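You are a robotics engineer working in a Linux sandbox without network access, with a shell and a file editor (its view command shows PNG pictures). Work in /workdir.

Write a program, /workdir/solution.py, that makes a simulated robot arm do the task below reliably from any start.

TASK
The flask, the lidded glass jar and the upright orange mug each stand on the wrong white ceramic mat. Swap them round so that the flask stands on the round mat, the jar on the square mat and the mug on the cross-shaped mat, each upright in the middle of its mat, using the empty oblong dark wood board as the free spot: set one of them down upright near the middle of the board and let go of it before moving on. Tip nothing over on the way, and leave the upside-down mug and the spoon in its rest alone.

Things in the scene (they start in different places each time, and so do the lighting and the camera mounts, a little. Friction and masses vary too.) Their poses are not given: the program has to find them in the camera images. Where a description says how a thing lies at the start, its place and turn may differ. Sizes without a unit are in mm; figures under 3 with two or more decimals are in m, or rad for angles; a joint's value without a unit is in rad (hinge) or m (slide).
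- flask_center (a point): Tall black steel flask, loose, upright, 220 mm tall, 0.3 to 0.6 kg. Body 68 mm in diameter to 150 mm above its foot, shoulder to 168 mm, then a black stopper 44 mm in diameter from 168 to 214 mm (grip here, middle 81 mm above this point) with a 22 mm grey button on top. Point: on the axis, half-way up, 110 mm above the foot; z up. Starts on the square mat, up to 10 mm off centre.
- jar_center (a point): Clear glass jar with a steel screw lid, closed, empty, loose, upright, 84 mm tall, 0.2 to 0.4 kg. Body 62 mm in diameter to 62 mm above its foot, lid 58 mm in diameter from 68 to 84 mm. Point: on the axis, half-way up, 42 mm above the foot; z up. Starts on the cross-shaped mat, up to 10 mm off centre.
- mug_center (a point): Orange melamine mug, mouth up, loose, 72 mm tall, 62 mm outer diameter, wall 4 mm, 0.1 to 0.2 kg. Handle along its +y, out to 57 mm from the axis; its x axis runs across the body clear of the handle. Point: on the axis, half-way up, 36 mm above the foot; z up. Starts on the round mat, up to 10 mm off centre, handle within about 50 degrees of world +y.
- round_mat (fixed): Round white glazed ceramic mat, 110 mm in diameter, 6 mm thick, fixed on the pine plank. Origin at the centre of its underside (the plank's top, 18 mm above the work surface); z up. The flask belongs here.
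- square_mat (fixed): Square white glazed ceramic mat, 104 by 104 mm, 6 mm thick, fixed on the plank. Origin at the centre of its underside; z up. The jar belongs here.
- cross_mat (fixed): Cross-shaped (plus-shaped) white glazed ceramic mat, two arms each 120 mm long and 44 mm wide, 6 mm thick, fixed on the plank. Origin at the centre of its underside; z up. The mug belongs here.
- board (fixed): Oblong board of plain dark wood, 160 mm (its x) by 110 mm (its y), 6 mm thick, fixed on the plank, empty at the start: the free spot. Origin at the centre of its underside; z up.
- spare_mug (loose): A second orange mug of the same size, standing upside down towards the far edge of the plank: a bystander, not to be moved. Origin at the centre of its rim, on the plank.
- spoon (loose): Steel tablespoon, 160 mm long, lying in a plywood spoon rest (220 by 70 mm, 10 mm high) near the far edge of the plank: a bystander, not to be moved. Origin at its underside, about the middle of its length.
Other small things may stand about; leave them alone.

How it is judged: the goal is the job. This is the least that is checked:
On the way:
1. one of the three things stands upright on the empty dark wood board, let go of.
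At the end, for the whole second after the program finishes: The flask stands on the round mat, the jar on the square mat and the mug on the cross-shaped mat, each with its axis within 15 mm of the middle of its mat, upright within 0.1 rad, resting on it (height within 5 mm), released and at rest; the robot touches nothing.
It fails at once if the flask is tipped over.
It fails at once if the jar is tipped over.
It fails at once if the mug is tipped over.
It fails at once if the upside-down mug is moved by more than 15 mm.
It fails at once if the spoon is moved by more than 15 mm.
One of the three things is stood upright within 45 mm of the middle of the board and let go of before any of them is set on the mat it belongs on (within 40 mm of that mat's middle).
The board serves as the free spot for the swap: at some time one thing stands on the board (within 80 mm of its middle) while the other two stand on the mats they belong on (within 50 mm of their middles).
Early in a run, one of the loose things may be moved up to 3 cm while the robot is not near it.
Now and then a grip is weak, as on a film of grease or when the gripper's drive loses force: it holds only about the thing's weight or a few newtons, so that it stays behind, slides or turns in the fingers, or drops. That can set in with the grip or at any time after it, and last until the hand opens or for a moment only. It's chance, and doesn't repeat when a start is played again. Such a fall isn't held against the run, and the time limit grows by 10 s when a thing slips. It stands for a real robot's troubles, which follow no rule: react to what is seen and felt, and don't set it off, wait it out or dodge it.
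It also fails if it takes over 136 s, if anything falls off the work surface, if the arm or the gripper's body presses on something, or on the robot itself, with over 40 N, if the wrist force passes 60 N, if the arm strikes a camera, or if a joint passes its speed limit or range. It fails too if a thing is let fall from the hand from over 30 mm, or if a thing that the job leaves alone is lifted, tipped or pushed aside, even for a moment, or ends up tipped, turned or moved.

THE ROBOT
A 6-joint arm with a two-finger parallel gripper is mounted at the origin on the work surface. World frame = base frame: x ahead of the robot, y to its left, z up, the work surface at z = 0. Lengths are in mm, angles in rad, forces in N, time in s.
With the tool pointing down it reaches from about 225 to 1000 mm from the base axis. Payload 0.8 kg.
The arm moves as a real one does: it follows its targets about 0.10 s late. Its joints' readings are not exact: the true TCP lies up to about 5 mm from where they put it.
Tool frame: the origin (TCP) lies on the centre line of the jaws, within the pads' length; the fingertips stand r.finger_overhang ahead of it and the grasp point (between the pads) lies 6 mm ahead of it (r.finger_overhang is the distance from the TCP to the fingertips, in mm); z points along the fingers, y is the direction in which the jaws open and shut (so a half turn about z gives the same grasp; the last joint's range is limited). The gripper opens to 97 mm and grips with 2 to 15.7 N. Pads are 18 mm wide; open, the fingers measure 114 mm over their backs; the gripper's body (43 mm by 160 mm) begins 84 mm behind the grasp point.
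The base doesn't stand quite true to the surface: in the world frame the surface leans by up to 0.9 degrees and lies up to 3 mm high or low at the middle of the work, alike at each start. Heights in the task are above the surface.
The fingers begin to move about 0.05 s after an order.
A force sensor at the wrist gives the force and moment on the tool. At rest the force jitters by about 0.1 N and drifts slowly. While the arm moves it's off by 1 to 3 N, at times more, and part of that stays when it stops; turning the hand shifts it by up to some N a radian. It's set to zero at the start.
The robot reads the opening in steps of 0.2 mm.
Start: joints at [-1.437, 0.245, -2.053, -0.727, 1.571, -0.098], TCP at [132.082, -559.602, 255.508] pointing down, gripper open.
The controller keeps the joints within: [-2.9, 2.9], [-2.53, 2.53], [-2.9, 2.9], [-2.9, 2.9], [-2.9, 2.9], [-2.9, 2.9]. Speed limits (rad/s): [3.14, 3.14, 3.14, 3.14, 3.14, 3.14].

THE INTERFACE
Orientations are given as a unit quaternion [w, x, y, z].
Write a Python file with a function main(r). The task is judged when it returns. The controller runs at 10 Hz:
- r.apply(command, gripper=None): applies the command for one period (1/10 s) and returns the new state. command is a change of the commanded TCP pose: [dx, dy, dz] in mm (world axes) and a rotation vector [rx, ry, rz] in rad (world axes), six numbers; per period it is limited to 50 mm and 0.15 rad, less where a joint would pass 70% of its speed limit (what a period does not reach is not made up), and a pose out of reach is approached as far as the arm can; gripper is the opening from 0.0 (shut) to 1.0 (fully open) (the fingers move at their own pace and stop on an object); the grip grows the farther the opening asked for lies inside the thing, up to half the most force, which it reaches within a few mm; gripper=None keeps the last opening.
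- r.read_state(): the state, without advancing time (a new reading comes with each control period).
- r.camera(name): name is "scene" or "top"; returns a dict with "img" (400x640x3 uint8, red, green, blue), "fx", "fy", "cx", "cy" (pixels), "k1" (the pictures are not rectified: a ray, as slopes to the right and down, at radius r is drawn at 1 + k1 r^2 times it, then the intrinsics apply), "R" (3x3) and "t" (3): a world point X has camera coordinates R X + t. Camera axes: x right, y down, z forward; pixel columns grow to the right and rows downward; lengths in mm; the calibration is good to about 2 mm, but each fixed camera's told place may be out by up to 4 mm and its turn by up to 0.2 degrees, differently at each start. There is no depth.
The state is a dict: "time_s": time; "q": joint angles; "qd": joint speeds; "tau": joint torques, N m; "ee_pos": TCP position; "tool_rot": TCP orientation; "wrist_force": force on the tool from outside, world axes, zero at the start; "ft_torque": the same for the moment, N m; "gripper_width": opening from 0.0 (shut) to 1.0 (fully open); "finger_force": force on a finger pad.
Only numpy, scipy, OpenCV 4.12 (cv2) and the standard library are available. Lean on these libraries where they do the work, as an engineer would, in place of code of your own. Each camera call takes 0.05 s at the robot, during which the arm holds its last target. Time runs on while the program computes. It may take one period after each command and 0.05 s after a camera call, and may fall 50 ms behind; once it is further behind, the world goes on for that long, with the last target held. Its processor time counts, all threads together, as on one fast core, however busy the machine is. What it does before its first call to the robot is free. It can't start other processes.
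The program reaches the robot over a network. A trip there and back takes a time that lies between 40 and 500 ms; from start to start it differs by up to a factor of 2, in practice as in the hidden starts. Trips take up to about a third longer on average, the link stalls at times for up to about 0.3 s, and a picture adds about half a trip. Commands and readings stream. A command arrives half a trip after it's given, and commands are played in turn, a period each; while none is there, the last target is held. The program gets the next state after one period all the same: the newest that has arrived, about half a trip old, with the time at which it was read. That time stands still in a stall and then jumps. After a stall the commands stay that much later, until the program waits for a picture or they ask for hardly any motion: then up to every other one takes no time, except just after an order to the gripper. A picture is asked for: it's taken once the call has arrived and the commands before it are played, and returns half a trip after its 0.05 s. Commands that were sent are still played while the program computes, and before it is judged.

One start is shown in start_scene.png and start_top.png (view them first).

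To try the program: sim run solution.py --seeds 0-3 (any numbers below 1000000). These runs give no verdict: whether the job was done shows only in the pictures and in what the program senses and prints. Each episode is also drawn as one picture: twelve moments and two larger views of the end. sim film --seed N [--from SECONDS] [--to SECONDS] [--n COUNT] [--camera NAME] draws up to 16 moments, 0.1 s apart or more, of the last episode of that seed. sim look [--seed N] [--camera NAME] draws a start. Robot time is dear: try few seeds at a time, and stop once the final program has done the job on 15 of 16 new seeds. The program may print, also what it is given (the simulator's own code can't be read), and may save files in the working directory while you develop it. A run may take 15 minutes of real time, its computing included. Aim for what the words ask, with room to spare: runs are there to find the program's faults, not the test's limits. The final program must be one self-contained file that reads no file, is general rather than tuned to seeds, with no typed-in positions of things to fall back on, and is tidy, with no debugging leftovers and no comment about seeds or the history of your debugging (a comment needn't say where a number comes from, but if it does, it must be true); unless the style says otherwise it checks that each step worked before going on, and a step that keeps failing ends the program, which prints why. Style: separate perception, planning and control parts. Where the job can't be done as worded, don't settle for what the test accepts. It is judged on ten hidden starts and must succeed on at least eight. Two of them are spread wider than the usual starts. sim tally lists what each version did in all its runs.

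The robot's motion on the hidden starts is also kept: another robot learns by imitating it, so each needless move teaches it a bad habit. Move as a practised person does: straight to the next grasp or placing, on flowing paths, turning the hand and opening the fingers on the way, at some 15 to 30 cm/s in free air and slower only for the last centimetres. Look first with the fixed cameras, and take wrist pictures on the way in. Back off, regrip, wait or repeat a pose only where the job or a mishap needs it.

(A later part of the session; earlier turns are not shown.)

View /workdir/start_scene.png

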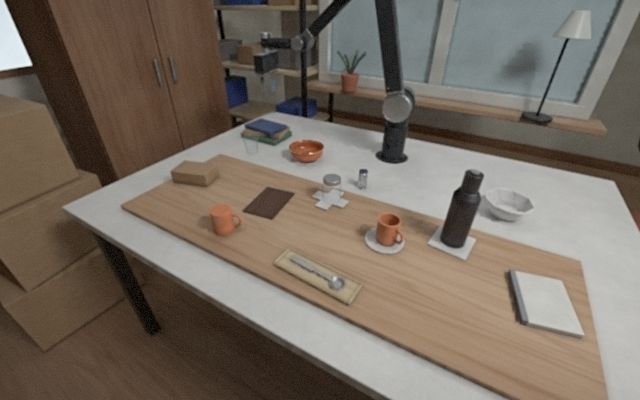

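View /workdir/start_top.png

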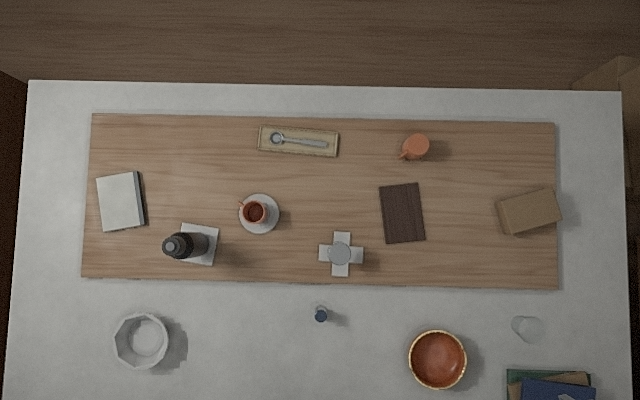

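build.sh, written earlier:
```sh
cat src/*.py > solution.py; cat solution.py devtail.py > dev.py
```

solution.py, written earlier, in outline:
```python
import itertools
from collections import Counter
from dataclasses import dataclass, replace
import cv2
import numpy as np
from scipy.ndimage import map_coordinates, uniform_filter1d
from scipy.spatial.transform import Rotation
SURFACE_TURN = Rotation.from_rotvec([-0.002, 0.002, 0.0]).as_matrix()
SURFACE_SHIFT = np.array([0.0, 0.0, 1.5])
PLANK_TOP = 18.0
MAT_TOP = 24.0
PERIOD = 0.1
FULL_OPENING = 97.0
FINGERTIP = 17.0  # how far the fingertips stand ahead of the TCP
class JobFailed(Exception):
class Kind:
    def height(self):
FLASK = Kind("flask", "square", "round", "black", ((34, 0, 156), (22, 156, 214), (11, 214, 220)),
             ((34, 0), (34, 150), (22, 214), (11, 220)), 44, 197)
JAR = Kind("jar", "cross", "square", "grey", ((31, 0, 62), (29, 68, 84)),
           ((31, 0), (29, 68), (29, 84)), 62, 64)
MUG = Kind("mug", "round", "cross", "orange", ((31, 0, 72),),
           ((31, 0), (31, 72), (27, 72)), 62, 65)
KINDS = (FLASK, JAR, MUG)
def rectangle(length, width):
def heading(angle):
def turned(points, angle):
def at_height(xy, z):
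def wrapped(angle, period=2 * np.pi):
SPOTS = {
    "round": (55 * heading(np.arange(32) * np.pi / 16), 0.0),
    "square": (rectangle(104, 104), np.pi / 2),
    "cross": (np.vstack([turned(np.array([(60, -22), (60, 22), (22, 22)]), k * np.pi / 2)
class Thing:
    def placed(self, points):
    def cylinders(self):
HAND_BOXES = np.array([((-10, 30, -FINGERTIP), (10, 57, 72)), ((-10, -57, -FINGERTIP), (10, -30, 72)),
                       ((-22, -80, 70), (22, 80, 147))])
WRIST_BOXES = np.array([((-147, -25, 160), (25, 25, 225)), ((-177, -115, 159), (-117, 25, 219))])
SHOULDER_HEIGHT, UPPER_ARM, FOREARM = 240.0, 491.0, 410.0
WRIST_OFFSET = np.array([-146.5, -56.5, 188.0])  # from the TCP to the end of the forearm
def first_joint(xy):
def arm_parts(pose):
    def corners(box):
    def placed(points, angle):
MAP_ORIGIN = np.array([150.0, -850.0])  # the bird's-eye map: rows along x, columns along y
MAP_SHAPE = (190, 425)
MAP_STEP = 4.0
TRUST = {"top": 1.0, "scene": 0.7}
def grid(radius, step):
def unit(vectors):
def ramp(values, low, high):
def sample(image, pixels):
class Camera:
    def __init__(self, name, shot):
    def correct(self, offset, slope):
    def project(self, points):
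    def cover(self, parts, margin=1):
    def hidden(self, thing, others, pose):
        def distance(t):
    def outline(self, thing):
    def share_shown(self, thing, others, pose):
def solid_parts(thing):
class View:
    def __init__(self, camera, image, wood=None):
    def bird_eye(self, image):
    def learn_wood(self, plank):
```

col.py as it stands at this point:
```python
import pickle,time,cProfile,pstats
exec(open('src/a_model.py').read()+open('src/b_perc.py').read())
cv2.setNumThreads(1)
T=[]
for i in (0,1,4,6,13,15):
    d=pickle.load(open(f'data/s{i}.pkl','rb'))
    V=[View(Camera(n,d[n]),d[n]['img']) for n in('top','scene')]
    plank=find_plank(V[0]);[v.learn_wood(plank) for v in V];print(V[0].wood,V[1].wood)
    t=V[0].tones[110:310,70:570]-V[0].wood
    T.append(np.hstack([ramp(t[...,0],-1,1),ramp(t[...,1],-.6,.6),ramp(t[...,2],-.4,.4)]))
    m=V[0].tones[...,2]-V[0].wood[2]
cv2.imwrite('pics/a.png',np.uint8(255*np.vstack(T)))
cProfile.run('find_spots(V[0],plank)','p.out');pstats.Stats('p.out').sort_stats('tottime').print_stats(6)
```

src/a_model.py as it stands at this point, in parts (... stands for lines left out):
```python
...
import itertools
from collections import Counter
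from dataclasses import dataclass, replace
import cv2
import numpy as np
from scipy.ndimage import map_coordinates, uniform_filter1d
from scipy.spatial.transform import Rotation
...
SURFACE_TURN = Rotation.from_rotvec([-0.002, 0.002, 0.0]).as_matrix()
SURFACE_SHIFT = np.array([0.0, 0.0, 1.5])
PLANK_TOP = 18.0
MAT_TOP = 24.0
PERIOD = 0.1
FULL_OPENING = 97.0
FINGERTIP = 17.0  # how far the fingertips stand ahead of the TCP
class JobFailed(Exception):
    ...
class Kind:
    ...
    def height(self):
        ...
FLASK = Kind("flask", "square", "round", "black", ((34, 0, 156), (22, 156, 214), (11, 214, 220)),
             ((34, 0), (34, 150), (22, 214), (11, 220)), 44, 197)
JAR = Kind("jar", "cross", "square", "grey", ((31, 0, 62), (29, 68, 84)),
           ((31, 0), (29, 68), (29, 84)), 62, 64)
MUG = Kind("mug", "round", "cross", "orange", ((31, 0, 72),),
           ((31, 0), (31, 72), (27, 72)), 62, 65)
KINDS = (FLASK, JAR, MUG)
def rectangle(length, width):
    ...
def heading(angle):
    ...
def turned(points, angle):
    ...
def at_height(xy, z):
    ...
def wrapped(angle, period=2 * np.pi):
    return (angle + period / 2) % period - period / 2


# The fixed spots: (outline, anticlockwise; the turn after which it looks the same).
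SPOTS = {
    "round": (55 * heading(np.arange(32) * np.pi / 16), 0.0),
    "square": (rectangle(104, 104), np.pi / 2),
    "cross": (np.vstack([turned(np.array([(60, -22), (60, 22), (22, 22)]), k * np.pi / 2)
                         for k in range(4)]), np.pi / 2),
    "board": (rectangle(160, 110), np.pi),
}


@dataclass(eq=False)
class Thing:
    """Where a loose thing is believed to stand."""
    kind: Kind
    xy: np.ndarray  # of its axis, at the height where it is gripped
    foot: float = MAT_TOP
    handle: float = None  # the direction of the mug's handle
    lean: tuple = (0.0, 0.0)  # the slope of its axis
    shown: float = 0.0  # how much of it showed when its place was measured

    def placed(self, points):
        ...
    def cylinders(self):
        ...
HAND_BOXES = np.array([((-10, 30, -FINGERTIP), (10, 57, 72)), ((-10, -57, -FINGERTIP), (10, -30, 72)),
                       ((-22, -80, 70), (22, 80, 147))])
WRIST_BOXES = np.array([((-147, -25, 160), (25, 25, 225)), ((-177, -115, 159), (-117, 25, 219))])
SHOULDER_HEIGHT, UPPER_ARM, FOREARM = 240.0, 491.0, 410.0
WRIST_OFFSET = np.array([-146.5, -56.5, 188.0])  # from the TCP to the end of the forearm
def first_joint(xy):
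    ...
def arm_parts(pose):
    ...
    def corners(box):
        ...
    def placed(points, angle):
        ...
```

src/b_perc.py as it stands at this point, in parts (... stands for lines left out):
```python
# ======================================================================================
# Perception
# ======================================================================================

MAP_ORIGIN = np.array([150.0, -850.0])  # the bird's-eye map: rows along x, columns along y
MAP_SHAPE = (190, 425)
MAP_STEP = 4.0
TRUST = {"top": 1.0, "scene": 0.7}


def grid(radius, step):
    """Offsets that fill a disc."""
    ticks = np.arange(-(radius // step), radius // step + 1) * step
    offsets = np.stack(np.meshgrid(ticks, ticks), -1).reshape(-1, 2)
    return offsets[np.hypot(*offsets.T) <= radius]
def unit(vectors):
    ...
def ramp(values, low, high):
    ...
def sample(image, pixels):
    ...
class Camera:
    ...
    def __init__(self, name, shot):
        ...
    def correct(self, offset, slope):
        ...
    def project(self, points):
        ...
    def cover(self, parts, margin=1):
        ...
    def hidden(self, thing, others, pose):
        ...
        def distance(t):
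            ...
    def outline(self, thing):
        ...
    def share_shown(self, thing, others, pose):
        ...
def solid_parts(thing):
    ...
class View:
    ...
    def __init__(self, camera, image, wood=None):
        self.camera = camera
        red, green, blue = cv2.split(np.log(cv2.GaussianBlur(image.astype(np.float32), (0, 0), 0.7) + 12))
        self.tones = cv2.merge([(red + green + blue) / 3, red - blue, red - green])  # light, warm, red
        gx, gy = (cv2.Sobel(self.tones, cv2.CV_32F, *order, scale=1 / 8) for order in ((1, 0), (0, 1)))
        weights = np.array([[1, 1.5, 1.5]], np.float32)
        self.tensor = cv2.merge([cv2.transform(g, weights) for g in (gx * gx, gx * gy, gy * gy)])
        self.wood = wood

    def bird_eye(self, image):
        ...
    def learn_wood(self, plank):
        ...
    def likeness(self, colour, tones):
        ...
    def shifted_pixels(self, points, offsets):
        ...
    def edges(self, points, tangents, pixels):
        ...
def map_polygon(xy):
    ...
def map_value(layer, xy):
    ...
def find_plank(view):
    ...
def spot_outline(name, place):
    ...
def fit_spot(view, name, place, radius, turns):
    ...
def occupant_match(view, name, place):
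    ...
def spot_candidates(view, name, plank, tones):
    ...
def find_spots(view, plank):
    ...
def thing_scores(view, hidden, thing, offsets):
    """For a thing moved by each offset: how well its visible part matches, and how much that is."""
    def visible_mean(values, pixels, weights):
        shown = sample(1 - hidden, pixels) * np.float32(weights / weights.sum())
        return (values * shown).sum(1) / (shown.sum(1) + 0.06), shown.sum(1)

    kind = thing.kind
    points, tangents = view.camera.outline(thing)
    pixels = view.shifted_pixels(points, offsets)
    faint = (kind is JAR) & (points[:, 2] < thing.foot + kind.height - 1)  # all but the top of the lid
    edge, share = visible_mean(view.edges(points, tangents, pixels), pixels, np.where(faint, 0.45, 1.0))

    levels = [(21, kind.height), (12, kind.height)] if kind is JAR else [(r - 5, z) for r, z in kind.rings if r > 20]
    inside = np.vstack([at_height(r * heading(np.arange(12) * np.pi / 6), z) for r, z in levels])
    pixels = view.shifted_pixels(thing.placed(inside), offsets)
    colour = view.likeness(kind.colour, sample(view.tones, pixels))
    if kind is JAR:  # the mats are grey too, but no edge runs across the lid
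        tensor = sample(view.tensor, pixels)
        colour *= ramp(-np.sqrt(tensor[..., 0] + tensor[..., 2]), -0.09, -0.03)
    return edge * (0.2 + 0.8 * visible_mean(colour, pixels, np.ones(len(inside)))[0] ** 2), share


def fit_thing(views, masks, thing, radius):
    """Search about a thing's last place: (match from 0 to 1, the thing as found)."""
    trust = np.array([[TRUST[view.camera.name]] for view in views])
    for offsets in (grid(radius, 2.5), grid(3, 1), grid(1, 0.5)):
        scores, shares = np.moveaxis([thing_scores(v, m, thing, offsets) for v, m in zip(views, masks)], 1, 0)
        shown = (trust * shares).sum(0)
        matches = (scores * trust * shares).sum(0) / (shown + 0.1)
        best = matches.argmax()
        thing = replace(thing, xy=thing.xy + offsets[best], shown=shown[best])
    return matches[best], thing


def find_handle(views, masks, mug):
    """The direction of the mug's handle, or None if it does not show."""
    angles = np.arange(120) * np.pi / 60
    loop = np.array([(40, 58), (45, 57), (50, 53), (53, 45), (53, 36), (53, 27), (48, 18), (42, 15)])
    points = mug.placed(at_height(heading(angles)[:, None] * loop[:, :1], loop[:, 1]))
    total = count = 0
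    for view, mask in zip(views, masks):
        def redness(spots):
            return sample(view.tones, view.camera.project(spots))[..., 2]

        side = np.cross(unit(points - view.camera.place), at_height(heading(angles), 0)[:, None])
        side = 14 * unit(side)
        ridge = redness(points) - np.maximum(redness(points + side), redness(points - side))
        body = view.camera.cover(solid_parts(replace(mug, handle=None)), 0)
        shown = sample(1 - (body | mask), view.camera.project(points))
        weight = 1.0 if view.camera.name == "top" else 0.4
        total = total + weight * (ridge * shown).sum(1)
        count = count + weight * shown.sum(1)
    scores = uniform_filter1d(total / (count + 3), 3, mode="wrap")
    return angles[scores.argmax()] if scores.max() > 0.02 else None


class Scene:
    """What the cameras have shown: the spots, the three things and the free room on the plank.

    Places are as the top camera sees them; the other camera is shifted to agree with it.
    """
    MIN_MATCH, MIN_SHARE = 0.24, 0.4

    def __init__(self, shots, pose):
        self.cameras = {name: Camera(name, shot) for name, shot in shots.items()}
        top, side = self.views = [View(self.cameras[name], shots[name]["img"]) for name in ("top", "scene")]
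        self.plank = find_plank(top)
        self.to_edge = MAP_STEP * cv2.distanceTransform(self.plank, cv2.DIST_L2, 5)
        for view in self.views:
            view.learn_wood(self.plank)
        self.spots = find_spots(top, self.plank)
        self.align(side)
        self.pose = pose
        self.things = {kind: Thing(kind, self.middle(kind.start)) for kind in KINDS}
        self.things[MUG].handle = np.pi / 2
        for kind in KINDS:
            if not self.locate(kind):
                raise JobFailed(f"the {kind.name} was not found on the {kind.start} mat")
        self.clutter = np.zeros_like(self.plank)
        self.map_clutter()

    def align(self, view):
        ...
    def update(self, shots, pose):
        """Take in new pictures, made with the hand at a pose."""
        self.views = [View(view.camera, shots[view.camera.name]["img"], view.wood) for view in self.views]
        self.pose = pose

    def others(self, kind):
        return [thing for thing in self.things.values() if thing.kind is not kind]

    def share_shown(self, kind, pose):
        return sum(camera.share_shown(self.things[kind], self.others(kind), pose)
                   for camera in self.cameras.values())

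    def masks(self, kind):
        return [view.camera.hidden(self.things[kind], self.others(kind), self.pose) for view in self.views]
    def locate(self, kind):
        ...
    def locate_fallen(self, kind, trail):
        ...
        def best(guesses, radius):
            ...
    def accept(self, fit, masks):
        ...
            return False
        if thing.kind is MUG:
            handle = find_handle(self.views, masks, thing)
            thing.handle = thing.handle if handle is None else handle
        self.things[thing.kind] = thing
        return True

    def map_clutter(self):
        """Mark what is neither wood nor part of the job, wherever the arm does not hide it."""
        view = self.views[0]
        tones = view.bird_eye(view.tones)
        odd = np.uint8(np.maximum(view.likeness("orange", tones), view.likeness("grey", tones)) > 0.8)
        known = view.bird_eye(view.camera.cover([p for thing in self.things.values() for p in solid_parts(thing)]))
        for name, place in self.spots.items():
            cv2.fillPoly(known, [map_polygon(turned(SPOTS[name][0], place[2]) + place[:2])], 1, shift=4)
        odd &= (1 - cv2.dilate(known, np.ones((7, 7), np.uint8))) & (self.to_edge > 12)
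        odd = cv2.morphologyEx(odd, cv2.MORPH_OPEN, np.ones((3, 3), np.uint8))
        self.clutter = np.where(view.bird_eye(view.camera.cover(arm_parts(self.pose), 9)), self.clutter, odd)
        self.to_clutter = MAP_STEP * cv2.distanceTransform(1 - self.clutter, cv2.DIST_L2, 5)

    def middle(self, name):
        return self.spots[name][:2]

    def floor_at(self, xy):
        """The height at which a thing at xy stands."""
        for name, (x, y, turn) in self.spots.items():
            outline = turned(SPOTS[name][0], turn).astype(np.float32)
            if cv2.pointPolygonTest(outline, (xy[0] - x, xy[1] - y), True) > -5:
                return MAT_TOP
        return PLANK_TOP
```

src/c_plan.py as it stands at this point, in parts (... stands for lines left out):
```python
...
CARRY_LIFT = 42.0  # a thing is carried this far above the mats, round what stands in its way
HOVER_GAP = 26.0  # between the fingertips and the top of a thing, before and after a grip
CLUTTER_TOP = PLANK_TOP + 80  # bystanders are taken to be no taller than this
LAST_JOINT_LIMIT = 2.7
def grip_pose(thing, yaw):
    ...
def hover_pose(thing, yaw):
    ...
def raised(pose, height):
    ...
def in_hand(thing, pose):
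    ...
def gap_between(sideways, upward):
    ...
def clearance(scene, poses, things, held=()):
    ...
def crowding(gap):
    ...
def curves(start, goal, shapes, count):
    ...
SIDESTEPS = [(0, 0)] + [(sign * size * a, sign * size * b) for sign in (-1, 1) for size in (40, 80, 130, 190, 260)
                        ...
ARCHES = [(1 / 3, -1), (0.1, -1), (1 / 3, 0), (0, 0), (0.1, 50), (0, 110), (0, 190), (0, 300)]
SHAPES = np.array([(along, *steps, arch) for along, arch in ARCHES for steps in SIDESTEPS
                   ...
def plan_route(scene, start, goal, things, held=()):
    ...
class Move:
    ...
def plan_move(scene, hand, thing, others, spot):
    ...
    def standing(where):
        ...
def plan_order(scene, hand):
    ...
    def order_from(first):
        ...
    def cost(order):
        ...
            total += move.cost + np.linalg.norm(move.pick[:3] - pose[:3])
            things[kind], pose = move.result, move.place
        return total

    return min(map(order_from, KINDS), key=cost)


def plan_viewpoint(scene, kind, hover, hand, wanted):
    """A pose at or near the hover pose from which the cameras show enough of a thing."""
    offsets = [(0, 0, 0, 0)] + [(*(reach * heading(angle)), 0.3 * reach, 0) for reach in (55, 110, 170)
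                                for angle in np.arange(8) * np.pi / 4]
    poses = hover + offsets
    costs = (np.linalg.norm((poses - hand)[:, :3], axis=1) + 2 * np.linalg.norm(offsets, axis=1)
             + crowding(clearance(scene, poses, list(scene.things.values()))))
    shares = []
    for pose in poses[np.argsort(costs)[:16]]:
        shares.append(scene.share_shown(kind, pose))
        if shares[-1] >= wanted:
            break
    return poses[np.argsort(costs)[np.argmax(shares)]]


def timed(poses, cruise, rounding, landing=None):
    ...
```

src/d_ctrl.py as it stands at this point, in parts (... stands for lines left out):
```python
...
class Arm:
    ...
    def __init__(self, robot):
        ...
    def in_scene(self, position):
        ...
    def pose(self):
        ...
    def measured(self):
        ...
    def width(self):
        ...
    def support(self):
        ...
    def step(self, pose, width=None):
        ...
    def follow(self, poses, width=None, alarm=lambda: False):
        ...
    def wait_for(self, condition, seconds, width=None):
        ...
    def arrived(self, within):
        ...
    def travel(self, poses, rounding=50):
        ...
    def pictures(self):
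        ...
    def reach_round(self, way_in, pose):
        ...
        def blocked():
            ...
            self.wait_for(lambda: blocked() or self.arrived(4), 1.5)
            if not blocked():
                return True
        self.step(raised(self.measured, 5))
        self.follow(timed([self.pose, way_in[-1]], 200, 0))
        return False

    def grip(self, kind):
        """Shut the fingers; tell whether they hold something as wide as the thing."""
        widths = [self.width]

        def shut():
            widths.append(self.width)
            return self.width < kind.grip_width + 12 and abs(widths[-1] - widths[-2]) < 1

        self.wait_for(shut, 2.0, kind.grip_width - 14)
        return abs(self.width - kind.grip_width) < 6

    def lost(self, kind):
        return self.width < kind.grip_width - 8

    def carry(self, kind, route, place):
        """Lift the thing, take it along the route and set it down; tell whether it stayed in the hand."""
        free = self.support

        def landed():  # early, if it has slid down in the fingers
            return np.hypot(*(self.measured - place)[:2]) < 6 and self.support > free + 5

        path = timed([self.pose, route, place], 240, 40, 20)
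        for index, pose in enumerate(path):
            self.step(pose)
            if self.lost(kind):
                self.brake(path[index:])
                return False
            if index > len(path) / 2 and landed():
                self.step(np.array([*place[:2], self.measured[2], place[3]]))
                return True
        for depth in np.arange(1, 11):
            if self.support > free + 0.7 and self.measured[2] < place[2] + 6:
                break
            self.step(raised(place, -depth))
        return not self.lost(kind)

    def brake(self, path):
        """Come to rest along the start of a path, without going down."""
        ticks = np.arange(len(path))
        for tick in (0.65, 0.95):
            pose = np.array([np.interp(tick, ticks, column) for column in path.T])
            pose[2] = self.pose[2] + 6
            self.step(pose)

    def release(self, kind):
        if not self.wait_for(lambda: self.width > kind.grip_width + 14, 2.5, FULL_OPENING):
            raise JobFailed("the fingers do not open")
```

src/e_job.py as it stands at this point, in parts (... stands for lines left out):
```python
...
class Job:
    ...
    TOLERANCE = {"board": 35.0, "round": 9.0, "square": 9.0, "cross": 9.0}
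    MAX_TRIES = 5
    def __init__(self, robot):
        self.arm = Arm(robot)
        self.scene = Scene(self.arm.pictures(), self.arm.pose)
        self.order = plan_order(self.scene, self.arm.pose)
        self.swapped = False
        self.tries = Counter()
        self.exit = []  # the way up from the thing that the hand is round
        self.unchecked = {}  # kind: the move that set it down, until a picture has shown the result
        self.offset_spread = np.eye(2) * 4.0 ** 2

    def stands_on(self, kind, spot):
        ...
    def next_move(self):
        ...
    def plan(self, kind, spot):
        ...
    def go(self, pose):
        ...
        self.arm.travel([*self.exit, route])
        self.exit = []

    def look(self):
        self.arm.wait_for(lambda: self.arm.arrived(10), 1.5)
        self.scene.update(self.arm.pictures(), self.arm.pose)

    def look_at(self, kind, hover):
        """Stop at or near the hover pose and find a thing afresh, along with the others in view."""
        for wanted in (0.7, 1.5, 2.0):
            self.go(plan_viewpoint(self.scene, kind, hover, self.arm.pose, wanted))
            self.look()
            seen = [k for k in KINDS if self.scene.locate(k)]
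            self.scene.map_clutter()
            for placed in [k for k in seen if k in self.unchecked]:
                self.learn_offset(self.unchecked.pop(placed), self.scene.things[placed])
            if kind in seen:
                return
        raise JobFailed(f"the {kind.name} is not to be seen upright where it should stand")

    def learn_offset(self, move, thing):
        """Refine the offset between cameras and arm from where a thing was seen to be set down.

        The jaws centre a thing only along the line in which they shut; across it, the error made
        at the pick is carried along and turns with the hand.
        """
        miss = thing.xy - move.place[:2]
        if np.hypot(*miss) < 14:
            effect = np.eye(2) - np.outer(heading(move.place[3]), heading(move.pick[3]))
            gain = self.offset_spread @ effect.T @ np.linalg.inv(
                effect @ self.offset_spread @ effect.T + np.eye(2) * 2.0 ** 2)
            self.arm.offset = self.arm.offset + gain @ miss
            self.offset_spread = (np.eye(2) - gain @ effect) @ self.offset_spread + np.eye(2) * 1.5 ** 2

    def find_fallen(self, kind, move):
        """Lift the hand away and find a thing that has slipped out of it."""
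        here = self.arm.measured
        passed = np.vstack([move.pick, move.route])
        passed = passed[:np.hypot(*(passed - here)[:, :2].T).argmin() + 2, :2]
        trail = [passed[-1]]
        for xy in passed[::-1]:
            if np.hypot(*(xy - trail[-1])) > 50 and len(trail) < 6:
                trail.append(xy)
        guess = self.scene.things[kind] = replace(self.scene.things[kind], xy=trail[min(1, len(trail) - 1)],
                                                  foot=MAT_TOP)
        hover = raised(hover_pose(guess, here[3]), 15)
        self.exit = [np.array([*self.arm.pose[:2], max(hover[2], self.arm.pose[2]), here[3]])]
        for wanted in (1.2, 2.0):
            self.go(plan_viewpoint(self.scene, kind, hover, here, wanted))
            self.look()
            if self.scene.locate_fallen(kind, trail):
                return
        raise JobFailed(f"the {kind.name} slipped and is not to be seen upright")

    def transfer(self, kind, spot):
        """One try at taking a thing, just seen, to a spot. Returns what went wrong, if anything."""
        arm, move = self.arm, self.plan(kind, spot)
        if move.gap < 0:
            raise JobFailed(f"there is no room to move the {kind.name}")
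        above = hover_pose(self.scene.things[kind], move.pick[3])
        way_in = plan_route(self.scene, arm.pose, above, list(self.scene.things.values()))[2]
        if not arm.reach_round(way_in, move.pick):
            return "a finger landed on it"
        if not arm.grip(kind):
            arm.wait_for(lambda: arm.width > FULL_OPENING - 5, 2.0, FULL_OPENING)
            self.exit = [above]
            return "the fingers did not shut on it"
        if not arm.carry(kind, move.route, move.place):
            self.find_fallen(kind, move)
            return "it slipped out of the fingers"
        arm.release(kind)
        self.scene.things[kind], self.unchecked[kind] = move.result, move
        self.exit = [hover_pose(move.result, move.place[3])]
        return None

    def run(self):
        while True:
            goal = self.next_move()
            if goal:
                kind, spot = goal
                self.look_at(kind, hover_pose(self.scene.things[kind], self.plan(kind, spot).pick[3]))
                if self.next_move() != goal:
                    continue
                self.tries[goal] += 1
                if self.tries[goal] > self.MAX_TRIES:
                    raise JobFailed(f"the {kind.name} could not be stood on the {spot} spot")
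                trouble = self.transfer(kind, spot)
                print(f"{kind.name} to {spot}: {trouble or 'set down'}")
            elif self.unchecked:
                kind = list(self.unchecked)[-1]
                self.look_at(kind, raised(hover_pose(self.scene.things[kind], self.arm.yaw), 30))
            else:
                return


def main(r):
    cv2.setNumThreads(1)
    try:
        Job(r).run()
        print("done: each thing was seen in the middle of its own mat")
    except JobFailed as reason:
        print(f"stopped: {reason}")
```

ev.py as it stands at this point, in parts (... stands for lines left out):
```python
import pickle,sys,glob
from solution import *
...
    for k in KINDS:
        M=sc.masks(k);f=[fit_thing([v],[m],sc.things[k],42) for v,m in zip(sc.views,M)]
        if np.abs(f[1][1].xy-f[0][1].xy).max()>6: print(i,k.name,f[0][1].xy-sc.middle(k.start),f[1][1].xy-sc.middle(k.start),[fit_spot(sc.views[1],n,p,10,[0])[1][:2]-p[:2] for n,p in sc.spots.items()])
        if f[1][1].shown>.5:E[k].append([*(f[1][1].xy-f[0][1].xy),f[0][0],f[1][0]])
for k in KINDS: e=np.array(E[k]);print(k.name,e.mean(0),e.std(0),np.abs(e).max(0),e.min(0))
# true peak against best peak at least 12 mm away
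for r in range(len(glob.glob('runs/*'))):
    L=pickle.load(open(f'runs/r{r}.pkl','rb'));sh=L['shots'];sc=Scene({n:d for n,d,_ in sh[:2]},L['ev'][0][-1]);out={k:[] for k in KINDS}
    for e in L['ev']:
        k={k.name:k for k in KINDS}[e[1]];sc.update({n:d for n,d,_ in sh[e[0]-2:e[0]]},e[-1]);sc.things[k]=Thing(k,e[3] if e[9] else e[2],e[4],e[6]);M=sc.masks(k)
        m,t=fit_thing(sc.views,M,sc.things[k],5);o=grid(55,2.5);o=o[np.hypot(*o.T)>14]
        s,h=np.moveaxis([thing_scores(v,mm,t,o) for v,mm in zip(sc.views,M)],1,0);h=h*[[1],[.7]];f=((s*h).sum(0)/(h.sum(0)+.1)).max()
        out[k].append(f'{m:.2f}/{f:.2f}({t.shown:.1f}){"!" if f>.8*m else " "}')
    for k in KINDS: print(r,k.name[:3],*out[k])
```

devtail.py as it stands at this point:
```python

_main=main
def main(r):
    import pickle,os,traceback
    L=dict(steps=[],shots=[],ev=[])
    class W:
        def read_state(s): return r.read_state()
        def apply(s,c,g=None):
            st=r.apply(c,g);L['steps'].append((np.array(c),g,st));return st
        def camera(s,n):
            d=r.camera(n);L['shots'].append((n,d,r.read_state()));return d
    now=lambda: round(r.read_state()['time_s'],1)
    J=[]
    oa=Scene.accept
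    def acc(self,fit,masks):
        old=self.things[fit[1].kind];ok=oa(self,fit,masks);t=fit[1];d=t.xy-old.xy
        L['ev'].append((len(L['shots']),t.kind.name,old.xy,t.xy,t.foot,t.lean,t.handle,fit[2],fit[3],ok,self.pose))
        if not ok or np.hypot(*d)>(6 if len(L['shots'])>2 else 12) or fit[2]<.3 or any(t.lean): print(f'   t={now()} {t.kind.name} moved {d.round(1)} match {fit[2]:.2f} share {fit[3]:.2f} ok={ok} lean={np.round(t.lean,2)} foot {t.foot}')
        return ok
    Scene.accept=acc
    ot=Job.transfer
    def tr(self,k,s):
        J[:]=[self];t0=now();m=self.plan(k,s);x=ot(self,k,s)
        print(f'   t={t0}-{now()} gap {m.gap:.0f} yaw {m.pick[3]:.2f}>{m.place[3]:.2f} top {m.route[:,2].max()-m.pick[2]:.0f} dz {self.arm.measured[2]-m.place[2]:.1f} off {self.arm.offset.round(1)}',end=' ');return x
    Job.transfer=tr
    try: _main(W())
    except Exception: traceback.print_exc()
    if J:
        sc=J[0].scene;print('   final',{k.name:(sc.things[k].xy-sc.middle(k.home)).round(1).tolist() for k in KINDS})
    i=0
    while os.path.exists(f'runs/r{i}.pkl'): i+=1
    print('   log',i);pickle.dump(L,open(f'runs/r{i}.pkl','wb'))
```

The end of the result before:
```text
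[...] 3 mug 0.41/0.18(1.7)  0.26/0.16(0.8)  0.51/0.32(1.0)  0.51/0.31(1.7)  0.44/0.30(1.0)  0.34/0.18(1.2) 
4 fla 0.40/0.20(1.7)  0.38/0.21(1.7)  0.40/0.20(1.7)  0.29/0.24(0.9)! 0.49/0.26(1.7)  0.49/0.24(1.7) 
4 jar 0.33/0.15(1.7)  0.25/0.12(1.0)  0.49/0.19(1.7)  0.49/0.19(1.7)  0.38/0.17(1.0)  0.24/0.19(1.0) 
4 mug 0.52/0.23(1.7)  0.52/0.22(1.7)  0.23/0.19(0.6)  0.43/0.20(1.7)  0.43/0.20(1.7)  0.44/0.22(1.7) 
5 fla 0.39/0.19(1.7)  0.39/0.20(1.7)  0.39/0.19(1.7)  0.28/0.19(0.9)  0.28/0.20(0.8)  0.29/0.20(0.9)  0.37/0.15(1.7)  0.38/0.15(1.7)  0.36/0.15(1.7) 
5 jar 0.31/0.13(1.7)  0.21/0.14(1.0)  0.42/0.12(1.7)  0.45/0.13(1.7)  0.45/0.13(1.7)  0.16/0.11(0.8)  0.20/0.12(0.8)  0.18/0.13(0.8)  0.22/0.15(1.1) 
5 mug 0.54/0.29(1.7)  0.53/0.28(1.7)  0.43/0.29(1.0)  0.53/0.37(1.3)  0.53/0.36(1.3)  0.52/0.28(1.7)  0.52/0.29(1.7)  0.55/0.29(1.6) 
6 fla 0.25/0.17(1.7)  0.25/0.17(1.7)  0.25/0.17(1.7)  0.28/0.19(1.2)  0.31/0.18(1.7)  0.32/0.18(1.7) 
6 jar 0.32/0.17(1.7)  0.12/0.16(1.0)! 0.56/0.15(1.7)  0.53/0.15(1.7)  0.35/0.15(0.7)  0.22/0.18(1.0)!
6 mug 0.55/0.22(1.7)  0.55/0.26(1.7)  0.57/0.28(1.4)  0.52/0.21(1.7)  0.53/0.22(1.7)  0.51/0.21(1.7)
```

```bash
cd /workdir; python3 - <<'E'
s=open('src/a_model.py').read()
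s=s.replace("    shown: float = 0.0  # how much of it showed when its place was measured\n","    sighting: list = None  # the views, with masks of what was hidden, in which its place was measured\n")
open('src/a_model.py','w').write(s)

s=open('src/b_perc.py').read()
s=s.replace('\nTRUST = {"top": 1.0, "scene": 0.7}','')
s=s.replace("        self.wood = wood\n","        self.slopes = gx, gy\n        self.wood = wood\n")
s=s.replace('''    if kind is JAR:  # the mats are grey too, but no edge runs across the lid''','''    if kind is JAR and view.camera.name == "top":  # the mats are grey too, but no edge runs across the lid''')
s=s.replace("edge * (0.2 + 0.8 * visible_mean(colour, pixels, np.ones(len(inside)))[0] ** 2)","edge * (0.2 + 0.8 * visible_mean(colour, pixels, np.ones(len(inside)))[0])")
a=s.index('def fit_thing');b=s.index('def find_handle')
s=s[:a]+'''def fit_thing(views, masks, thing, radius):
    """Search about a thing's last place: (match from 0 to 1, the thing as found)."""
    for offsets in (grid(radius, 2.5), grid(3, 1), grid(1, 0.5)):
        scores, shares = np.moveaxis([thing_scores(v, m, thing, offsets) for v, m in zip(views, masks)], 1, 0)
        matches = (scores * shares).sum(0) / (shares.sum(0) + 0.1)
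        thing = replace(thing, xy=thing.xy + offsets[matches.argmax()])
    return matches.max(), thing


def sameness(views, masks, thing):
    """From 0 to 1: how well the edges on a thing's visible part agree with its last sighting."""
    parts = solid_parts(thing)
    before, now = [], []
    for view, mask, (old_view, old_mask) in zip(views, masks, thing.sighting):
        region = view.camera.cover(parts[-1:] if thing.kind is JAR else parts) > (mask | old_mask)
        before += [slope[region] for slope in old_view.slopes]
        now += [slope[region] for slope in view.slopes]
    before, now = np.concatenate(before), np.concatenate(now)
    if len(now) < 240:
        return 0.0
    return (before * now).sum() / np.sqrt((before ** 2).sum() * (now ** 2).sum())


'''+s[b:]
s=s.replace("    MIN_MATCH, MIN_SHARE = 0.24, 0.4\n","    MIN_MATCH, MIN_SAMENESS = 0.22, 0.7\n")
a=s.index('    def share_shown(self, kind');b=s.index('    def map_clutter')
s=s[:a]+'''    def share_shown(self, kind, pose, name="top"):
        return self.cameras[name].share_shown(self.things[kind], self.others(kind), pose)

    def masks(self, kind):
        return [view.camera.hidden(self.things[kind], self.others(kind), self.pose) for view in self.views]

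    def locate(self, kind, share=0.8):
        """Tell whether the newest pictures show where a thing is, and note its place.

        A place is measured only if the top camera sees that share of the thing. A smaller part of
        it, in either camera, is enough to show that it has not moved since.
        """
        thing, masks = self.things[kind], self.masks(kind)
        if thing.sighting and sameness(self.views, masks, thing) > self.MIN_SAMENESS:
            return True
        if self.share_shown(kind, self.pose) < share:
            return False
        return self.accept(*fit_thing(self.views[:1], masks[:1], replace(thing, lean=(0.0, 0.0)), 42), share)

    def locate_fallen(self, kind, trail, share):
        """Find a thing that came down somewhere along a trail, perhaps leaning on a mat's edge."""
        def best(guesses, radius, cameras=2):
            fits = (fit_thing(self.views[:cameras], masks[:cameras], guess, radius) for guess in guesses)
            return max(fits, key=lambda fit: fit[0])

        masks, thing = self.masks(kind), self.things[kind]
        thing = best([replace(thing, xy=xy, foot=self.floor_at(xy), lean=(0.0, 0.0)) for xy in trail], 50)[1]
        match, thing = best([replace(thing, foot=self.floor_at(thing.xy))], 8)
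        if self.may_lean(thing):
            leaning = best([replace(thing, foot=MAT_TOP - 3, lean=tuple(0.12 * heading(angle)))
                            for angle in np.arange(8) * np.pi / 4], 20)
            if leaning[0] > 1.1 * match:
                thing = leaning[1]
        return self.accept(*best([thing], 8, cameras=1), share)

    def accept(self, match, thing, share):
        if match < self.MIN_MATCH or self.cameras["top"].share_shown(thing, self.others(thing.kind), self.pose) < share:
            return False
        self.things[thing.kind] = thing
        masks = self.masks(thing.kind)
        thing.sighting = list(zip(self.views, masks))
        if thing.kind is MUG:
            handle = find_handle(self.views, masks, thing)
            thing.handle = thing.handle if handle is None else handle
        return True

'''+s[b:]
a=s.index('    def floor_at')
s=s[:a]+'''    def depths(self, xy):
        """How far xy lies inside the outline of each spot; negative if outside."""
        return np.array([cv2.pointPolygonTest(np.float32(turned(SPOTS[name][0], turn)), (xy[0] - x, xy[1] - y), True)
                         for name, (x, y, turn) in self.spots.items()])

    def floor_at(self, xy):
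        """The height at which a thing at xy stands."""
        return MAT_TOP if self.depths(xy).max() > -10 else PLANK_TOP

    def may_lean(self, thing):
        return -55 < self.depths(thing.xy).max() < 10


'''
s=s.replace("if not self.locate(kind):","if not self.locate(kind, 0.5):")
open('src/b_perc.py','w').write(s)

s=open('src/c_plan.py').read()
a=s.index('def plan_viewpoint');b=s.index('def timed')
s=s[:a]+'''def plan_viewpoint(scene, kinds, hover, hand, afresh):
    """A pose at or near the hover pose from which the cameras show enough of some things.

    To measure a thing afresh, the top camera must see nearly all of it.
    """
    def view_of(kind, pose):
        top = scene.share_shown(kind, pose)
        if afresh or not scene.things[kind].sighting:
            return top / 0.97
        return (top + scene.share_shown(kind, pose, "scene")) / 0.65

    offsets = [(0, 0, 0, 0)] + [(*(reach * heading(angle)), 0.2 * reach, 0) for reach in (50, 90, 130, 190)
                                for angle in np.arange(12) * np.pi / 6]
    poses = hover + offsets
    costs = (np.linalg.norm((poses - hand)[:, :3], axis=1) + 2 * np.linalg.norm(offsets, axis=1)
             + crowding(clearance(scene, poses, list(scene.things.values()))))
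    poses, views = poses[np.argsort(costs)[:40]], []
    for pose in poses:
        views.append(min(view_of(kind, pose) for kind in kinds))
        if views[-1] >= 1:
            break
    return poses[np.argmax(views)]


'''+s[b:]
open('src/c_plan.py','w').write(s)

s=open('src/d_ctrl.py').read()
a=s.index('    def grip(');b=s.index('    def release')
s=s[:a]+'''    def grip(self, kind):
        """Shut the fingers; tell whether they hold something as wide as the thing, and firmly."""
        widths = [self.width]

        def shut():
            widths.append(self.width)
            return self.width < kind.grip_width + 12 and abs(widths[-1] - widths[-2]) < 1

        def firm():
            return self.state["finger_force"] > 5

        self.wait_for(shut, 2.0, kind.grip_width - 14)
        return abs(self.width - kind.grip_width) < 6 and (firm() or self.wait_for(firm, 0.3))

    def lost(self, kind):
        return self.width < kind.grip_width - 8 or self.state["finger_force"] < 0.05

    def carry(self, kind, route, place):
        """Lift the thing, take it along the route and set it down; tell whether it stayed in the hand."""
        free = self.support
        path = timed([self.pose, route, place], 240, 32, 20)
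        for index, pose in enumerate(path):
            self.step(pose)
            if self.lost(kind):
                self.brake(path[index:], route[:, 2].min())
                return False
            over_spot = index > len(path) / 2 and np.hypot(*(self.measured - place)[:2]) < 10
            if over_spot and self.support > free + 5:  # down early: it has slid in the fingers
                self.follow([np.array([*place[:2], self.measured[2] - 2, place[3]])] * 2)
                break

        def touching():
            return self.support > free + 0.7 and self.measured[2] < self.pose[2] + 7

        while not touching() and not self.lost(kind) and self.pose[2] > place[2] - 9:
            self.step(raised(self.pose, -1))
        if self.lost(kind):
            self.brake(self.pose[None], route[-1, 2])
            return False
        return True

    def brake(self, path, height):
        """Come to rest along the start of a path, rising clear of whatever has dropped."""
        for tick in (0.65, 0.95):
            pose = np.array([np.interp(tick, np.arange(len(path)), column) for column in path.T])
            pose[2] = min(max(self.pose[2], height) + 6, self.pose[2] + 30)
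            self.step(pose)

'''+s[b:]
open('src/d_ctrl.py','w').write(s)

s=open('src/e_job.py').read()
a=s.index('    def look_at');b=s.index('    def learn_offset')
s=s[:a]+'''    def look_at(self, kinds, hover):
        """Stop at or near the hover pose to see where some things are, along with the others in view."""
        for afresh, share in ((False, 0.8), (True, 0.8), (True, 0.5)):
            self.go(plan_viewpoint(self.scene, kinds, hover, self.arm.pose, afresh))
            self.look()
            seen = [kind for kind in KINDS if self.scene.locate(kind, share if kind in kinds else 0.8)]
            self.scene.map_clutter()
            for placed in [kind for kind in seen if kind in self.unchecked]:
                self.learn_offset(self.unchecked.pop(placed), self.scene.things[placed])
            kinds = [kind for kind in kinds if kind not in seen]
            if not kinds:
                return
        raise JobFailed(f"the {kinds[0].name} is not to be seen upright where it should stand")

'''+s[b:]
a=s.index('        guess = self.scene');b=s.index('        raise JobFailed(f"the {kind.name} slipped')
s=s[:a]+'''        guess = replace(self.scene.things[kind], xy=trail[min(1, len(trail) - 1)], foot=MAT_TOP, sighting=None)
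        self.scene.things[kind] = guess
        self.exit = [np.array([*self.arm.pose[:2], max(hover_pose(guess, 0)[2], self.arm.pose[2]), here[3]])]
        for share in (0.8, 0.8, 0.5):
            hover = hover_pose(self.scene.things[kind], here[3])
            self.go(plan_viewpoint(self.scene, [kind], hover, self.arm.pose, True))
            self.look()
            if self.scene.locate_fallen(kind, trail, share):
                return
'''+s[b:]
s=s.replace('''            self.exit = [above]
            return "the fingers did not shut on it"''','''            self.exit = [above]
            return "the fingers got no firm hold of it"''')
a=s.index('    def run(');b=s.index('def main')
s=s[:a]+'''    def run(self):
        while True:
            goal = self.next_move()
            if goal:
                kind, spot = goal
                if not self.just_found:
                    self.look_at([kind], hover_pose(self.scene.things[kind], self.plan(kind, spot).pick[3]))
                self.just_found = False
                if self.next_move() != goal:
                    continue
                self.tries[goal] += 1
                if self.tries[goal] > self.MAX_TRIES:
                    raise JobFailed(f"the {kind.name} could not be stood on the {spot} spot")
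                trouble = self.transfer(kind, spot)
                print(f"{kind.name} to {spot}: {trouble or 'set down'}")
            elif self.unchecked:
                self.look_at(list(self.unchecked), raised(self.exit[-1] if self.exit else self.arm.pose, 20))
            else:
                return


'''+s[b:]
s=s.replace("            self.find_fallen(kind, move)\n","            self.find_fallen(kind, move)\n            self.just_found = True\n").replace("        self.tries = Counter()\n","        self.just_found = False\n        self.tries = Counter()\n")
open('src/e_job.py','w').write(s)

s=open('src/b_perc.py').read()
s=s.replace('''        if match < self.MIN_MATCH or self.cameras["top"].share_shown(thing, self.others(thing.kind), self.pose) < share:
            return False
        self.things[thing.kind] = thing
''','''        """Take a fit as a thing's place; it counts as a sighting if enough of the thing showed."""
        if match < self.MIN_MATCH:
            return False
        self.things[thing.kind] = thing
        thing.sighting = None
        if self.share_shown(thing.kind, self.pose) < share:
            return False
''')
open('src/b_perc.py','w').write(s)
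E
sh build.sh; cat > ev.py <<'E'
import pickle,sys,glob
from solution import *
import solution as S
np.set_printoptions(precision=1,suppress=True,linewidth=200)
cv2.setNumThreads(1)
for r in range(7):
    L=pickle.load(open(f'runs/r{r}.pkl','rb'));sh=L['shots'];sc=Scene({n:d for n,d,_ in sh[:2]},L['ev'][0][-1]);out={k:[] for k in KINDS}
    for e in L['ev'][3:]:
        k={k.name:k for k in KINDS}[e[1]];sc.update({n:d for n,d,_ in sh[e[0]-2:e[0]]},e[-1]);t=sc.things[k]
        if np.hypot(*(e[2]-t.xy))>50: t=sc.things[k]=Thing(k,e[2],e[4],e[6])
        M=sc.masks(k);sm=sameness(sc.views,M,t) if t.sighting else -1
        x=''
        if t.sighting:
            z=[]
            for dd in ((7,0),(0,7),(-10,-10)):
                V=[]
                for v in sc.views:
                    du=v.camera.project(at_height(t.xy+dd,70))-v.camera.project(at_height(t.xy,70));im=dict((n,d) for n,d,_ in sh[e[0]-2:e[0]])[v.camera.name]['img']
                    V.append(View(v.camera,cv2.warpAffine(im,np.c_[np.eye(2),du],(640,400)),v.wood))
                z.append(sameness(V,M,t))
            x='~'+','.join(f'{q:.1f}' for q in z)
        ok=sc.locate(k);mt=fit_thing(sc.views[:1],M[:1],sc.things[k],3)[0]
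        out[k].append(f'[{sm:.2f}{x} {int(ok)} m{mt:.2f}]'+(str(sc.things[k].xy-t.xy) if sc.things[k] is not t else ''))
    for k in KINDS: print(r,k.name[:3],*out[k])
E
python3 ev.py
```

```text
0 fla [0.99~0.7,0.4,0.2 1 m0.56] [0.98~0.8,0.4,0.3 1 m0.40] [-1.00 1 m0.50][ 0.5 -2. ] [0.99~0.6,0.4,0.4 1 m0.50] [0.99~0.6,0.4,0.4 1 m0.50]
0 jar [1.00~0.5,0.2,0.2 1 m0.53] [1.00~0.5,0.2,0.2 1 m0.53] [0.99~0.5,0.1,0.2 1 m0.43] [-1.00 1 m0.43][2.5 3.5] [0.98~0.6,0.5,0.2 1 m0.43]
0 mug [0.99~0.7,0.7,0.4 1 m0.00] [-1.00 1 m0.67][-1. -5.] [0.93~0.3,0.3,0.2 1 m0.67] [0.94~0.5,0.4,0.3 1 m0.50] [-1.00 0 m0.52]
1 fla [0.99~0.6,0.4,0.3 1 m0.55] [0.99~0.8,0.5,0.5 1 m0.00] [-1.00 1 m0.54][1.5 2. ] [0.97~0.6,0.6,0.5 1 m0.53] [0.99~0.6,0.6,0.6 1 m0.54]
1 jar [0.98~0.6,0.6,0.3 1 m0.41] [0.98~0.6,0.6,0.3 1 m0.41] [0.95~0.7,0.6,0.3 1 m0.22] [-1.00 1 m0.50][ 3.  -4.5] [0.96~0.6,0.6,0.2 1 m0.41]
1 mug [0.92~0.6,0.4,0.4 1 m0.40] [-1.00 1 m0.67][4. 2.] [0.99~0.4,0.4,0.1 1 m0.67] [0.98~0.5,0.5,0.2 1 m0.45] [-1.00 0 m0.25]
2 fla [0.99~0.6,0.6,0.5 1 m0.42] [-1.00 1 m0.52][4. 2.] [0.97~0.7,0.2,0.3 1 m0.51] [0.98~0.8,0.2,0.4 1 m0.32] [-1.00 0 m0.34]
2 jar [1.00~0.5,0.5,0.2 1 m0.40] [0.97~0.6,0.3,0.2 1 m0.36] [-1.00 0 m0.00] [-1.00 1 m0.42][ 3.  -4.5] [0.00~0.0,0.0,0.0 0 m0.00]
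2 mug [0.99~0.5,0.5,0.3 1 m0.54] [0.99~0.5,0.5,0.2 1 m0.53] [0.99~0.7,0.5,0.3 1 m0.32] [-1.00 1 m0.53][-1.5  2. ] [0.97~0.5,0.5,0.2 1 m0.53]
3 fla [0.98~0.6,0.5,0.5 1 m0.47] [0.94~0.7,0.5,0.6 1 m0.15] [-1.00 1 m0.49][-2. -3.] [0.99~0.6,0.4,0.3 1 m0.47] [0.99~0.6,0.4,0.3 1 m0.48]
3 jar [1.00~0.5,0.6,0.2 1 m0.37] [1.00~0.5,0.6,0.2 1 m0.37] [0.92~0.5,0.4,0.2 1 m0.32] [-1.00 1 m0.33][-1.5 -2.5] [0.94~0.5,0.4,0.1 1 m0.36]
3 mug [0.94~0.7,0.6,0.2 1 m0.40] [-1.00 0 m0.56] [-1.00 1 m0.58][ 2.5 -2. ] [0.97~0.5,0.6,0.3 1 m0.47] [-1.00 0 m0.48]
4 fla [0.98~0.5,0.4,0.3 1 m0.53] [0.99~0.5,0.4,0.3 1 m0.56] [0.99~0.7,0.4,0.5 1 m0.27] [-1.00 1 m0.63][ 0.5 -1.5] [0.97~0.6,0.4,0.3 1 m0.62]
4 jar [0.94~0.6,0.6,0.3 1 m0.25] [-1.00 1 m0.66][2. 1.] [1.00~0.6,0.3,0.3 1 m0.66] [0.98~0.6,0.6,0.3 1 m0.52] [-1.00 0 m0.20]
4 mug [0.98~0.5,0.5,0.3 1 m0.66] [0.99~0.7,0.6,0.3 1 m0.15] [-1.00 1 m0.54][0.5 3.5] [0.96~0.6,0.5,0.2 1 m0.54] [0.95~0.5,0.5,0.2 1 m0.55]
5 fla [0.99~0.6,0.5,0.4 1 m0.53] [0.98~0.6,0.5,0.4 1 m0.53] [0.99~0.7,0.5,0.5 1 m0.28] [0.67~0.9,0.3,0.7 0 m0.10] [0.65~0.9,0.2,0.6 0 m0.24] [-1.00 1 m0.48][-1. -1.] [0.99~0.7,0.5,0.1 1 m0.47] [0.98~0.7,0.5,0.1 1 m0.47]
5 jar [0.98~0.6,0.6,0.1 1 m0.33] [-1.00 1 m0.60][ 1.  -0.5] [0.96~0.6,0.6,0.2 1 m0.65] [0.96~0.6,0.6,0.2 1 m0.65] [0.98~0.7,0.7,0.2 1 m0.08] [0.22~0.1,0.2,0.5 0 m0.00] [0.13~0.1,0.3,0.3 0 m0.06] [-1.00 0 m0.30]
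5 mug [0.99~0.5,0.5,0.2 1 m0.57] [0.97~0.6,0.6,0.2 1 m0.48] [-1.00 0 m0.55] [-1.00 0 m0.56] [-1.00 1 m0.57][ 0.5 -2. ] [0.99~0.6,0.6,0.4 1 m0.57] [0.88~0.5,0.6,0.4 1 m0.60]
6 fla [0.99~0.6,0.7,0.6 1 m0.33] [0.99~0.6,0.7,0.6 1 m0.33] [0.99~0.6,0.7,0.7 1 m0.38] [-1.00 1 m0.39][ 1.5 -0.5] [0.99~0.7,0.4,0.3 1 m0.40]
6 jar [0.94~0.7,0.4,0.1 1 m0.29] [-1.00 1 m0.66][1.  0.5] [0.98~0.5,0.6,0.1 1 m0.66] [0.86~0.5,0.5,0.2 1 m0.05] [-1.00 0 m0.34]
6 mug [0.99~0.7,0.6,0.2 1 m0.62] [0.98~0.7,0.6,0.2 1 m0.61] [-1.00 1 m0.58][-2.5  0. ] [0.98~0.7,0.6,0.3 1 m0.59] [0.99~0.7,0.6,0.3 1 m0.58]
```

```bash
cd /workdir; sed -i 's/MIN_SAMENESS = 0.22, 0.7/MIN_SAMENESS = 0.22, 0.83/' src/b_perc.py; python3 - <<'E'
s=open('devtail.py').read()
a=s.index('    def acc');b=s.index('    Scene.accept=acc')
s=s[:a]+'''    def acc(self,match,t,share):
        old=self.things[t.kind];ok=oa(self,match,t,share);d=t.xy-old.xy
        L['ev'].append((len(L['shots']),t.kind.name,old.xy,t.xy,t.foot,t.lean,t.handle,match,share,ok,self.pose))
        if not ok or old.sighting or np.hypot(*d)>(6 if len(L['shots'])>2 else 13) or match<.3 or any(t.lean): print(f'   t={now()} {t.kind.name} {"MOVED" if old.sighting else "off"} {d.round(1)} match {match:.2f} ok={ok} lean={np.round(t.lean,2)} foot {t.foot}')
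        return ok
'''+s[b:]
s=s.replace("print('   log',i)","print('   log',i,'looks',len(L['shots'])//2)")
open('devtail.py','w').write(s)
E
sh build.sh; sim run dev.py --seeds 20-27 | grep -v drawn
```

```text
seed 20: ran (34.97 s, 1.18 s of it while the program computed)
  peaks (forces smoothed over 0.04 s; joint_speed as a share of its limit): {'wrist_N': 10.9, 'joint_speed': 0.3}
  printed:
       t=4.1-8.3 gap 92 yaw -1.34>-1.34 top 42 dz -2.4 off [0. 0.] flask to board: set down
       t=11.3 flask off [2.5 4. ] match 0.24 ok=True lean=[0. 0.] foot 24.0
       t=11.3-15.5 gap 110 yaw -1.34>-1.34 top 42 dz -2.6 off [2.6 0.6] jar to square: set down
       t=18.3-22.4 gap 130 yaw -1.86>-1.86 top 42 dz -1.7 off [1.2 0.3] mug to cross: set down
       t=25.3-32.2 gap 26 yaw -1.86>-1.86 top 42 dz -4.0 off [0.2 1.7] flask to round: set down
       t=33.6 flask off [-1.5 -6.5] match 0.55 ok=True lean=[0. 0.] foot 24.0
    done: each thing was seen in the middle of its own mat
       final {'flask': [-1.5, -6.5], 'jar': [-2.0, -2.5], 'mug': [-2.0, 0.0]}
       log 9 looks 6
seed 21: ran (32.17 s, 0.39 s of it while the program computed)
  peaks (forces smoothed over 0.04 s; joint_speed as a share of its limit): {'wrist_N': 13.98, 'joint_speed': 0.42}
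  printed:
       t=3.4-7.5 gap 87 yaw -1.34>-1.34 top 42 dz -3.7 off [0. 0.] jar to board: set down
       t=9.8 jar off [ 7.5 -1.5] match 0.61 ok=True lean=[0. 0.] foot 24.0
       t=9.8-14.1 gap 104 yaw -2.04>-2.04 top 42 dz -1.5 off [5.4 1.3] mug to cross: set down
       t=16.8 mug off [-5.5 -2.5] match 0.55 ok=True lean=[0. 0.] foot 24.0
       t=16.9-21.9 gap 49 yaw -2.04>-2.04 top 42 dz -5.6 off [3.7 4. ] flask to round: set down
       t=24.1-29.6 gap 37 yaw -2.04>-2.04 top 42 dz -1.7 off [3.3 4.3] jar to square: set down
    done: each thing was seen in the middle of its own mat
       final {'flask': [-0.5, 1.0], 'jar': [-1.5, 1.0], 'mug': [-5.5, -2.5]}
       log 8 looks 6
seed 22: ran (34.18 s, 0.85 s of it while the program computed)
  peaks (forces smoothed over 0.04 s; joint_speed as a share of its limit): {'wrist_N': 13.06, 'joint_speed': 0.21}
  printed:
       t=5.4 jar MOVED [-3.5 -3. ] match 0.39 ok=True lean=[0. 0.] foot 24.0
       t=5.4-10.2 gap 82 yaw -1.34>-1.34 top 42 dz -3.4 off [0. 0.] jar to board: set down
       t=12.7-16.2 gap 102 yaw -1.34>-1.34 top 42 dz -1.0 off [1.  0.2] mug to cross: set down
       t=18.6-22.7 gap 107 yaw -1.34>-1.34 top 42 dz -3.4 off [0.7 0.2] flask to round: set down
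       t=25.6-31.2 gap 22 yaw -0.29>-0.29 top 42 dz -1.5 off [1.2 0.3] jar to square: set down
    done: each thing was seen in the middle of its own mat
       final {'flask': [2.0, -4.0], 'jar': [1.5, -0.5], 'mug': [-1.0, 1.5]}
       log 7 looks 7
seed 23: ran (33.72 s, 1.18 s of it while the program computed)
  peaks (forces smoothed over 0.04 s; joint_speed as a share of its limit): {'wrist_N': 13.68, 'joint_speed': 0.27}
  printed:
       t=4.4-9.0 gap 83 yaw -1.34>-1.34 top 42 dz -3.5 off [0. 0.] jar to board: set down
       t=11.0-15.8 gap 22 yaw -1.51>-1.51 top 42 dz -1.3 off [0. 0.] mug to cross: set down
       t=19.0-23.4 gap 89 yaw -1.51>-1.51 top 42 dz -4.3 off [ 0.8 -0.2] flask to round: set down
       t=26.4-31.1 gap 32 yaw -1.51>-1.51 top 42 dz -0.8 off [ 1.6 -0.4] jar to square: set down
    done: each thing was seen in the middle of its own mat
       final {'flask': [1.5, -0.5], 'jar': [-1.0, -1.0], 'mug': [1.5, -3.5]}
       log 10 looks 8
seed 24: ran (32.41 s, 0.75 s of it while the program computed)
  peaks (forces smoothed over 0.04 s; joint_speed as a share of its limit): {'wrist_N': 14.3, 'joint_speed': 0.26}
  printed:
       t=3.3-8.6 gap 40 yaw -1.34>-1.34 top 42 dz -3.6 off [0. 0.] flask to board: set down
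       t=11.0-15.1 gap 80 yaw -1.34>-1.34 top 42 dz -1.8 off [-2.4 -0.6] jar to square: set down
       t=18.4-23.2 gap 36 yaw -1.16>-1.16 top 42 dz -2.6 off [-1.3 -0.3] mug to cross: set down
       t=25.3-29.4 gap 120 yaw -1.16>-1.16 top 42 dz -3.9 off [-0.6  0.6] flask to round: set down
    done: each thing was seen in the middle of its own mat
       final {'flask': [-1.5, 0.5], 'jar': [2.5, -2.0], 'mug': [2.0, 0.0]}
       log 11 looks 6
seed 25: ran (32.89 s, 0.76 s of it while the program computed)
  peaks (forces smoothed over 0.04 s; joint_speed as a share of its limit): {'wrist_N': 17.95, 'joint_speed': 0.33}
  printed:
       t=4.1-9.4 gap 29 yaw -1.34>-1.34 top 42 dz -7.1 off [0. 0.] jar to board: set down
       t=11.8-15.4 gap 110 yaw -1.69>-1.69 top 42 dz -2.6 off [0.4 0.1] mug to cross: set down
       t=17.5-22.1 gap 30 yaw -1.69>-1.69 top 42 dz -2.6 off [-1.2  1.3] flask to round: set down
       t=24.2-30.2 gap 38 yaw -1.69>-1.69 top 42 dz -1.4 off [0.1 0.7] jar to square: set down
    done: each thing was seen in the middle of its own mat
       final {'flask': [3.0, 4.5], 'jar': [-3.5, -1.0], 'mug': [-2.5, 2.0]}
       log 12 looks 6
seed 26: ran (35.37 s, 0.96 s of it while the program computed)
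  peaks (forces smoothed over 0.04 s; joint_speed as a share of its limit): {'wrist_N': 10.57, 'joint_speed': 0.25}
  printed:
       t=5.2 jar MOVED [1.  1.5] match 0.50 ok=True lean=[0. 0.] foot 24.0
       t=5.2-10.5 gap 30 yaw -1.34>-1.34 top 42 dz -0.6 off [0. 0.] jar to board: set down
       t=12.3-16.6 gap 81 yaw -1.69>-1.69 top 42 dz -2.2 off [-3.9 -0.9] mug to cross: set down
       t=18.6-23.9 gap 55 yaw -1.69>-1.69 top 42 dz -3.2 off [-3.9 -0.9] flask to round: set down
       t=26.3-32.6 gap 31 yaw -0.64>-0.64 top 42 dz -3.2 off [-2.9 -1.4] jar to square: set down
    done: each thing was seen in the middle of its own mat
       final {'flask': [1.5, -3.5], 'jar': [4.5, 1.5], 'mug': [0.0, 0.0]}
       log 13 looks 7
seed 27: ran (36.79 s, 0.55 s of it while the program computed)
  peaks (forces smoothed over 0.04 s; joint_speed as a share of its limit): {'wrist_N': 13.6, 'joint_speed': 0.46}
  printed:
       t=5.2-10.2 gap 31 yaw -1.34>-1.34 top 42 dz -2.5 off [0. 0.] jar to board: set down
       t=12.6-16.4 gap 68 yaw -2.04>-2.04 top 42 dz -1.7 off [3.8 0.9] mug to cross: set down
       t=20.3 mug off [1.5 8. ] match 0.54 ok=True lean=[0. 0.] foot 24.0
       t=20.3-26.5 gap 39 yaw -2.04>-2.04 top 42 dz -3.9 off [2.8 2.5] flask to round: set down
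       t=28.9-33.9 gap 83 yaw -2.04>-2.04 top 42 dz -2.4 off [3.3 1.9] jar to square: set down
    done: each thing was seen in the middle of its own mat
       final {'flask': [0.0, -3.0], 'jar': [3.0, -1.5], 'mug': [1.5, 8.0]}
       log 14 looks 6
8 run
```

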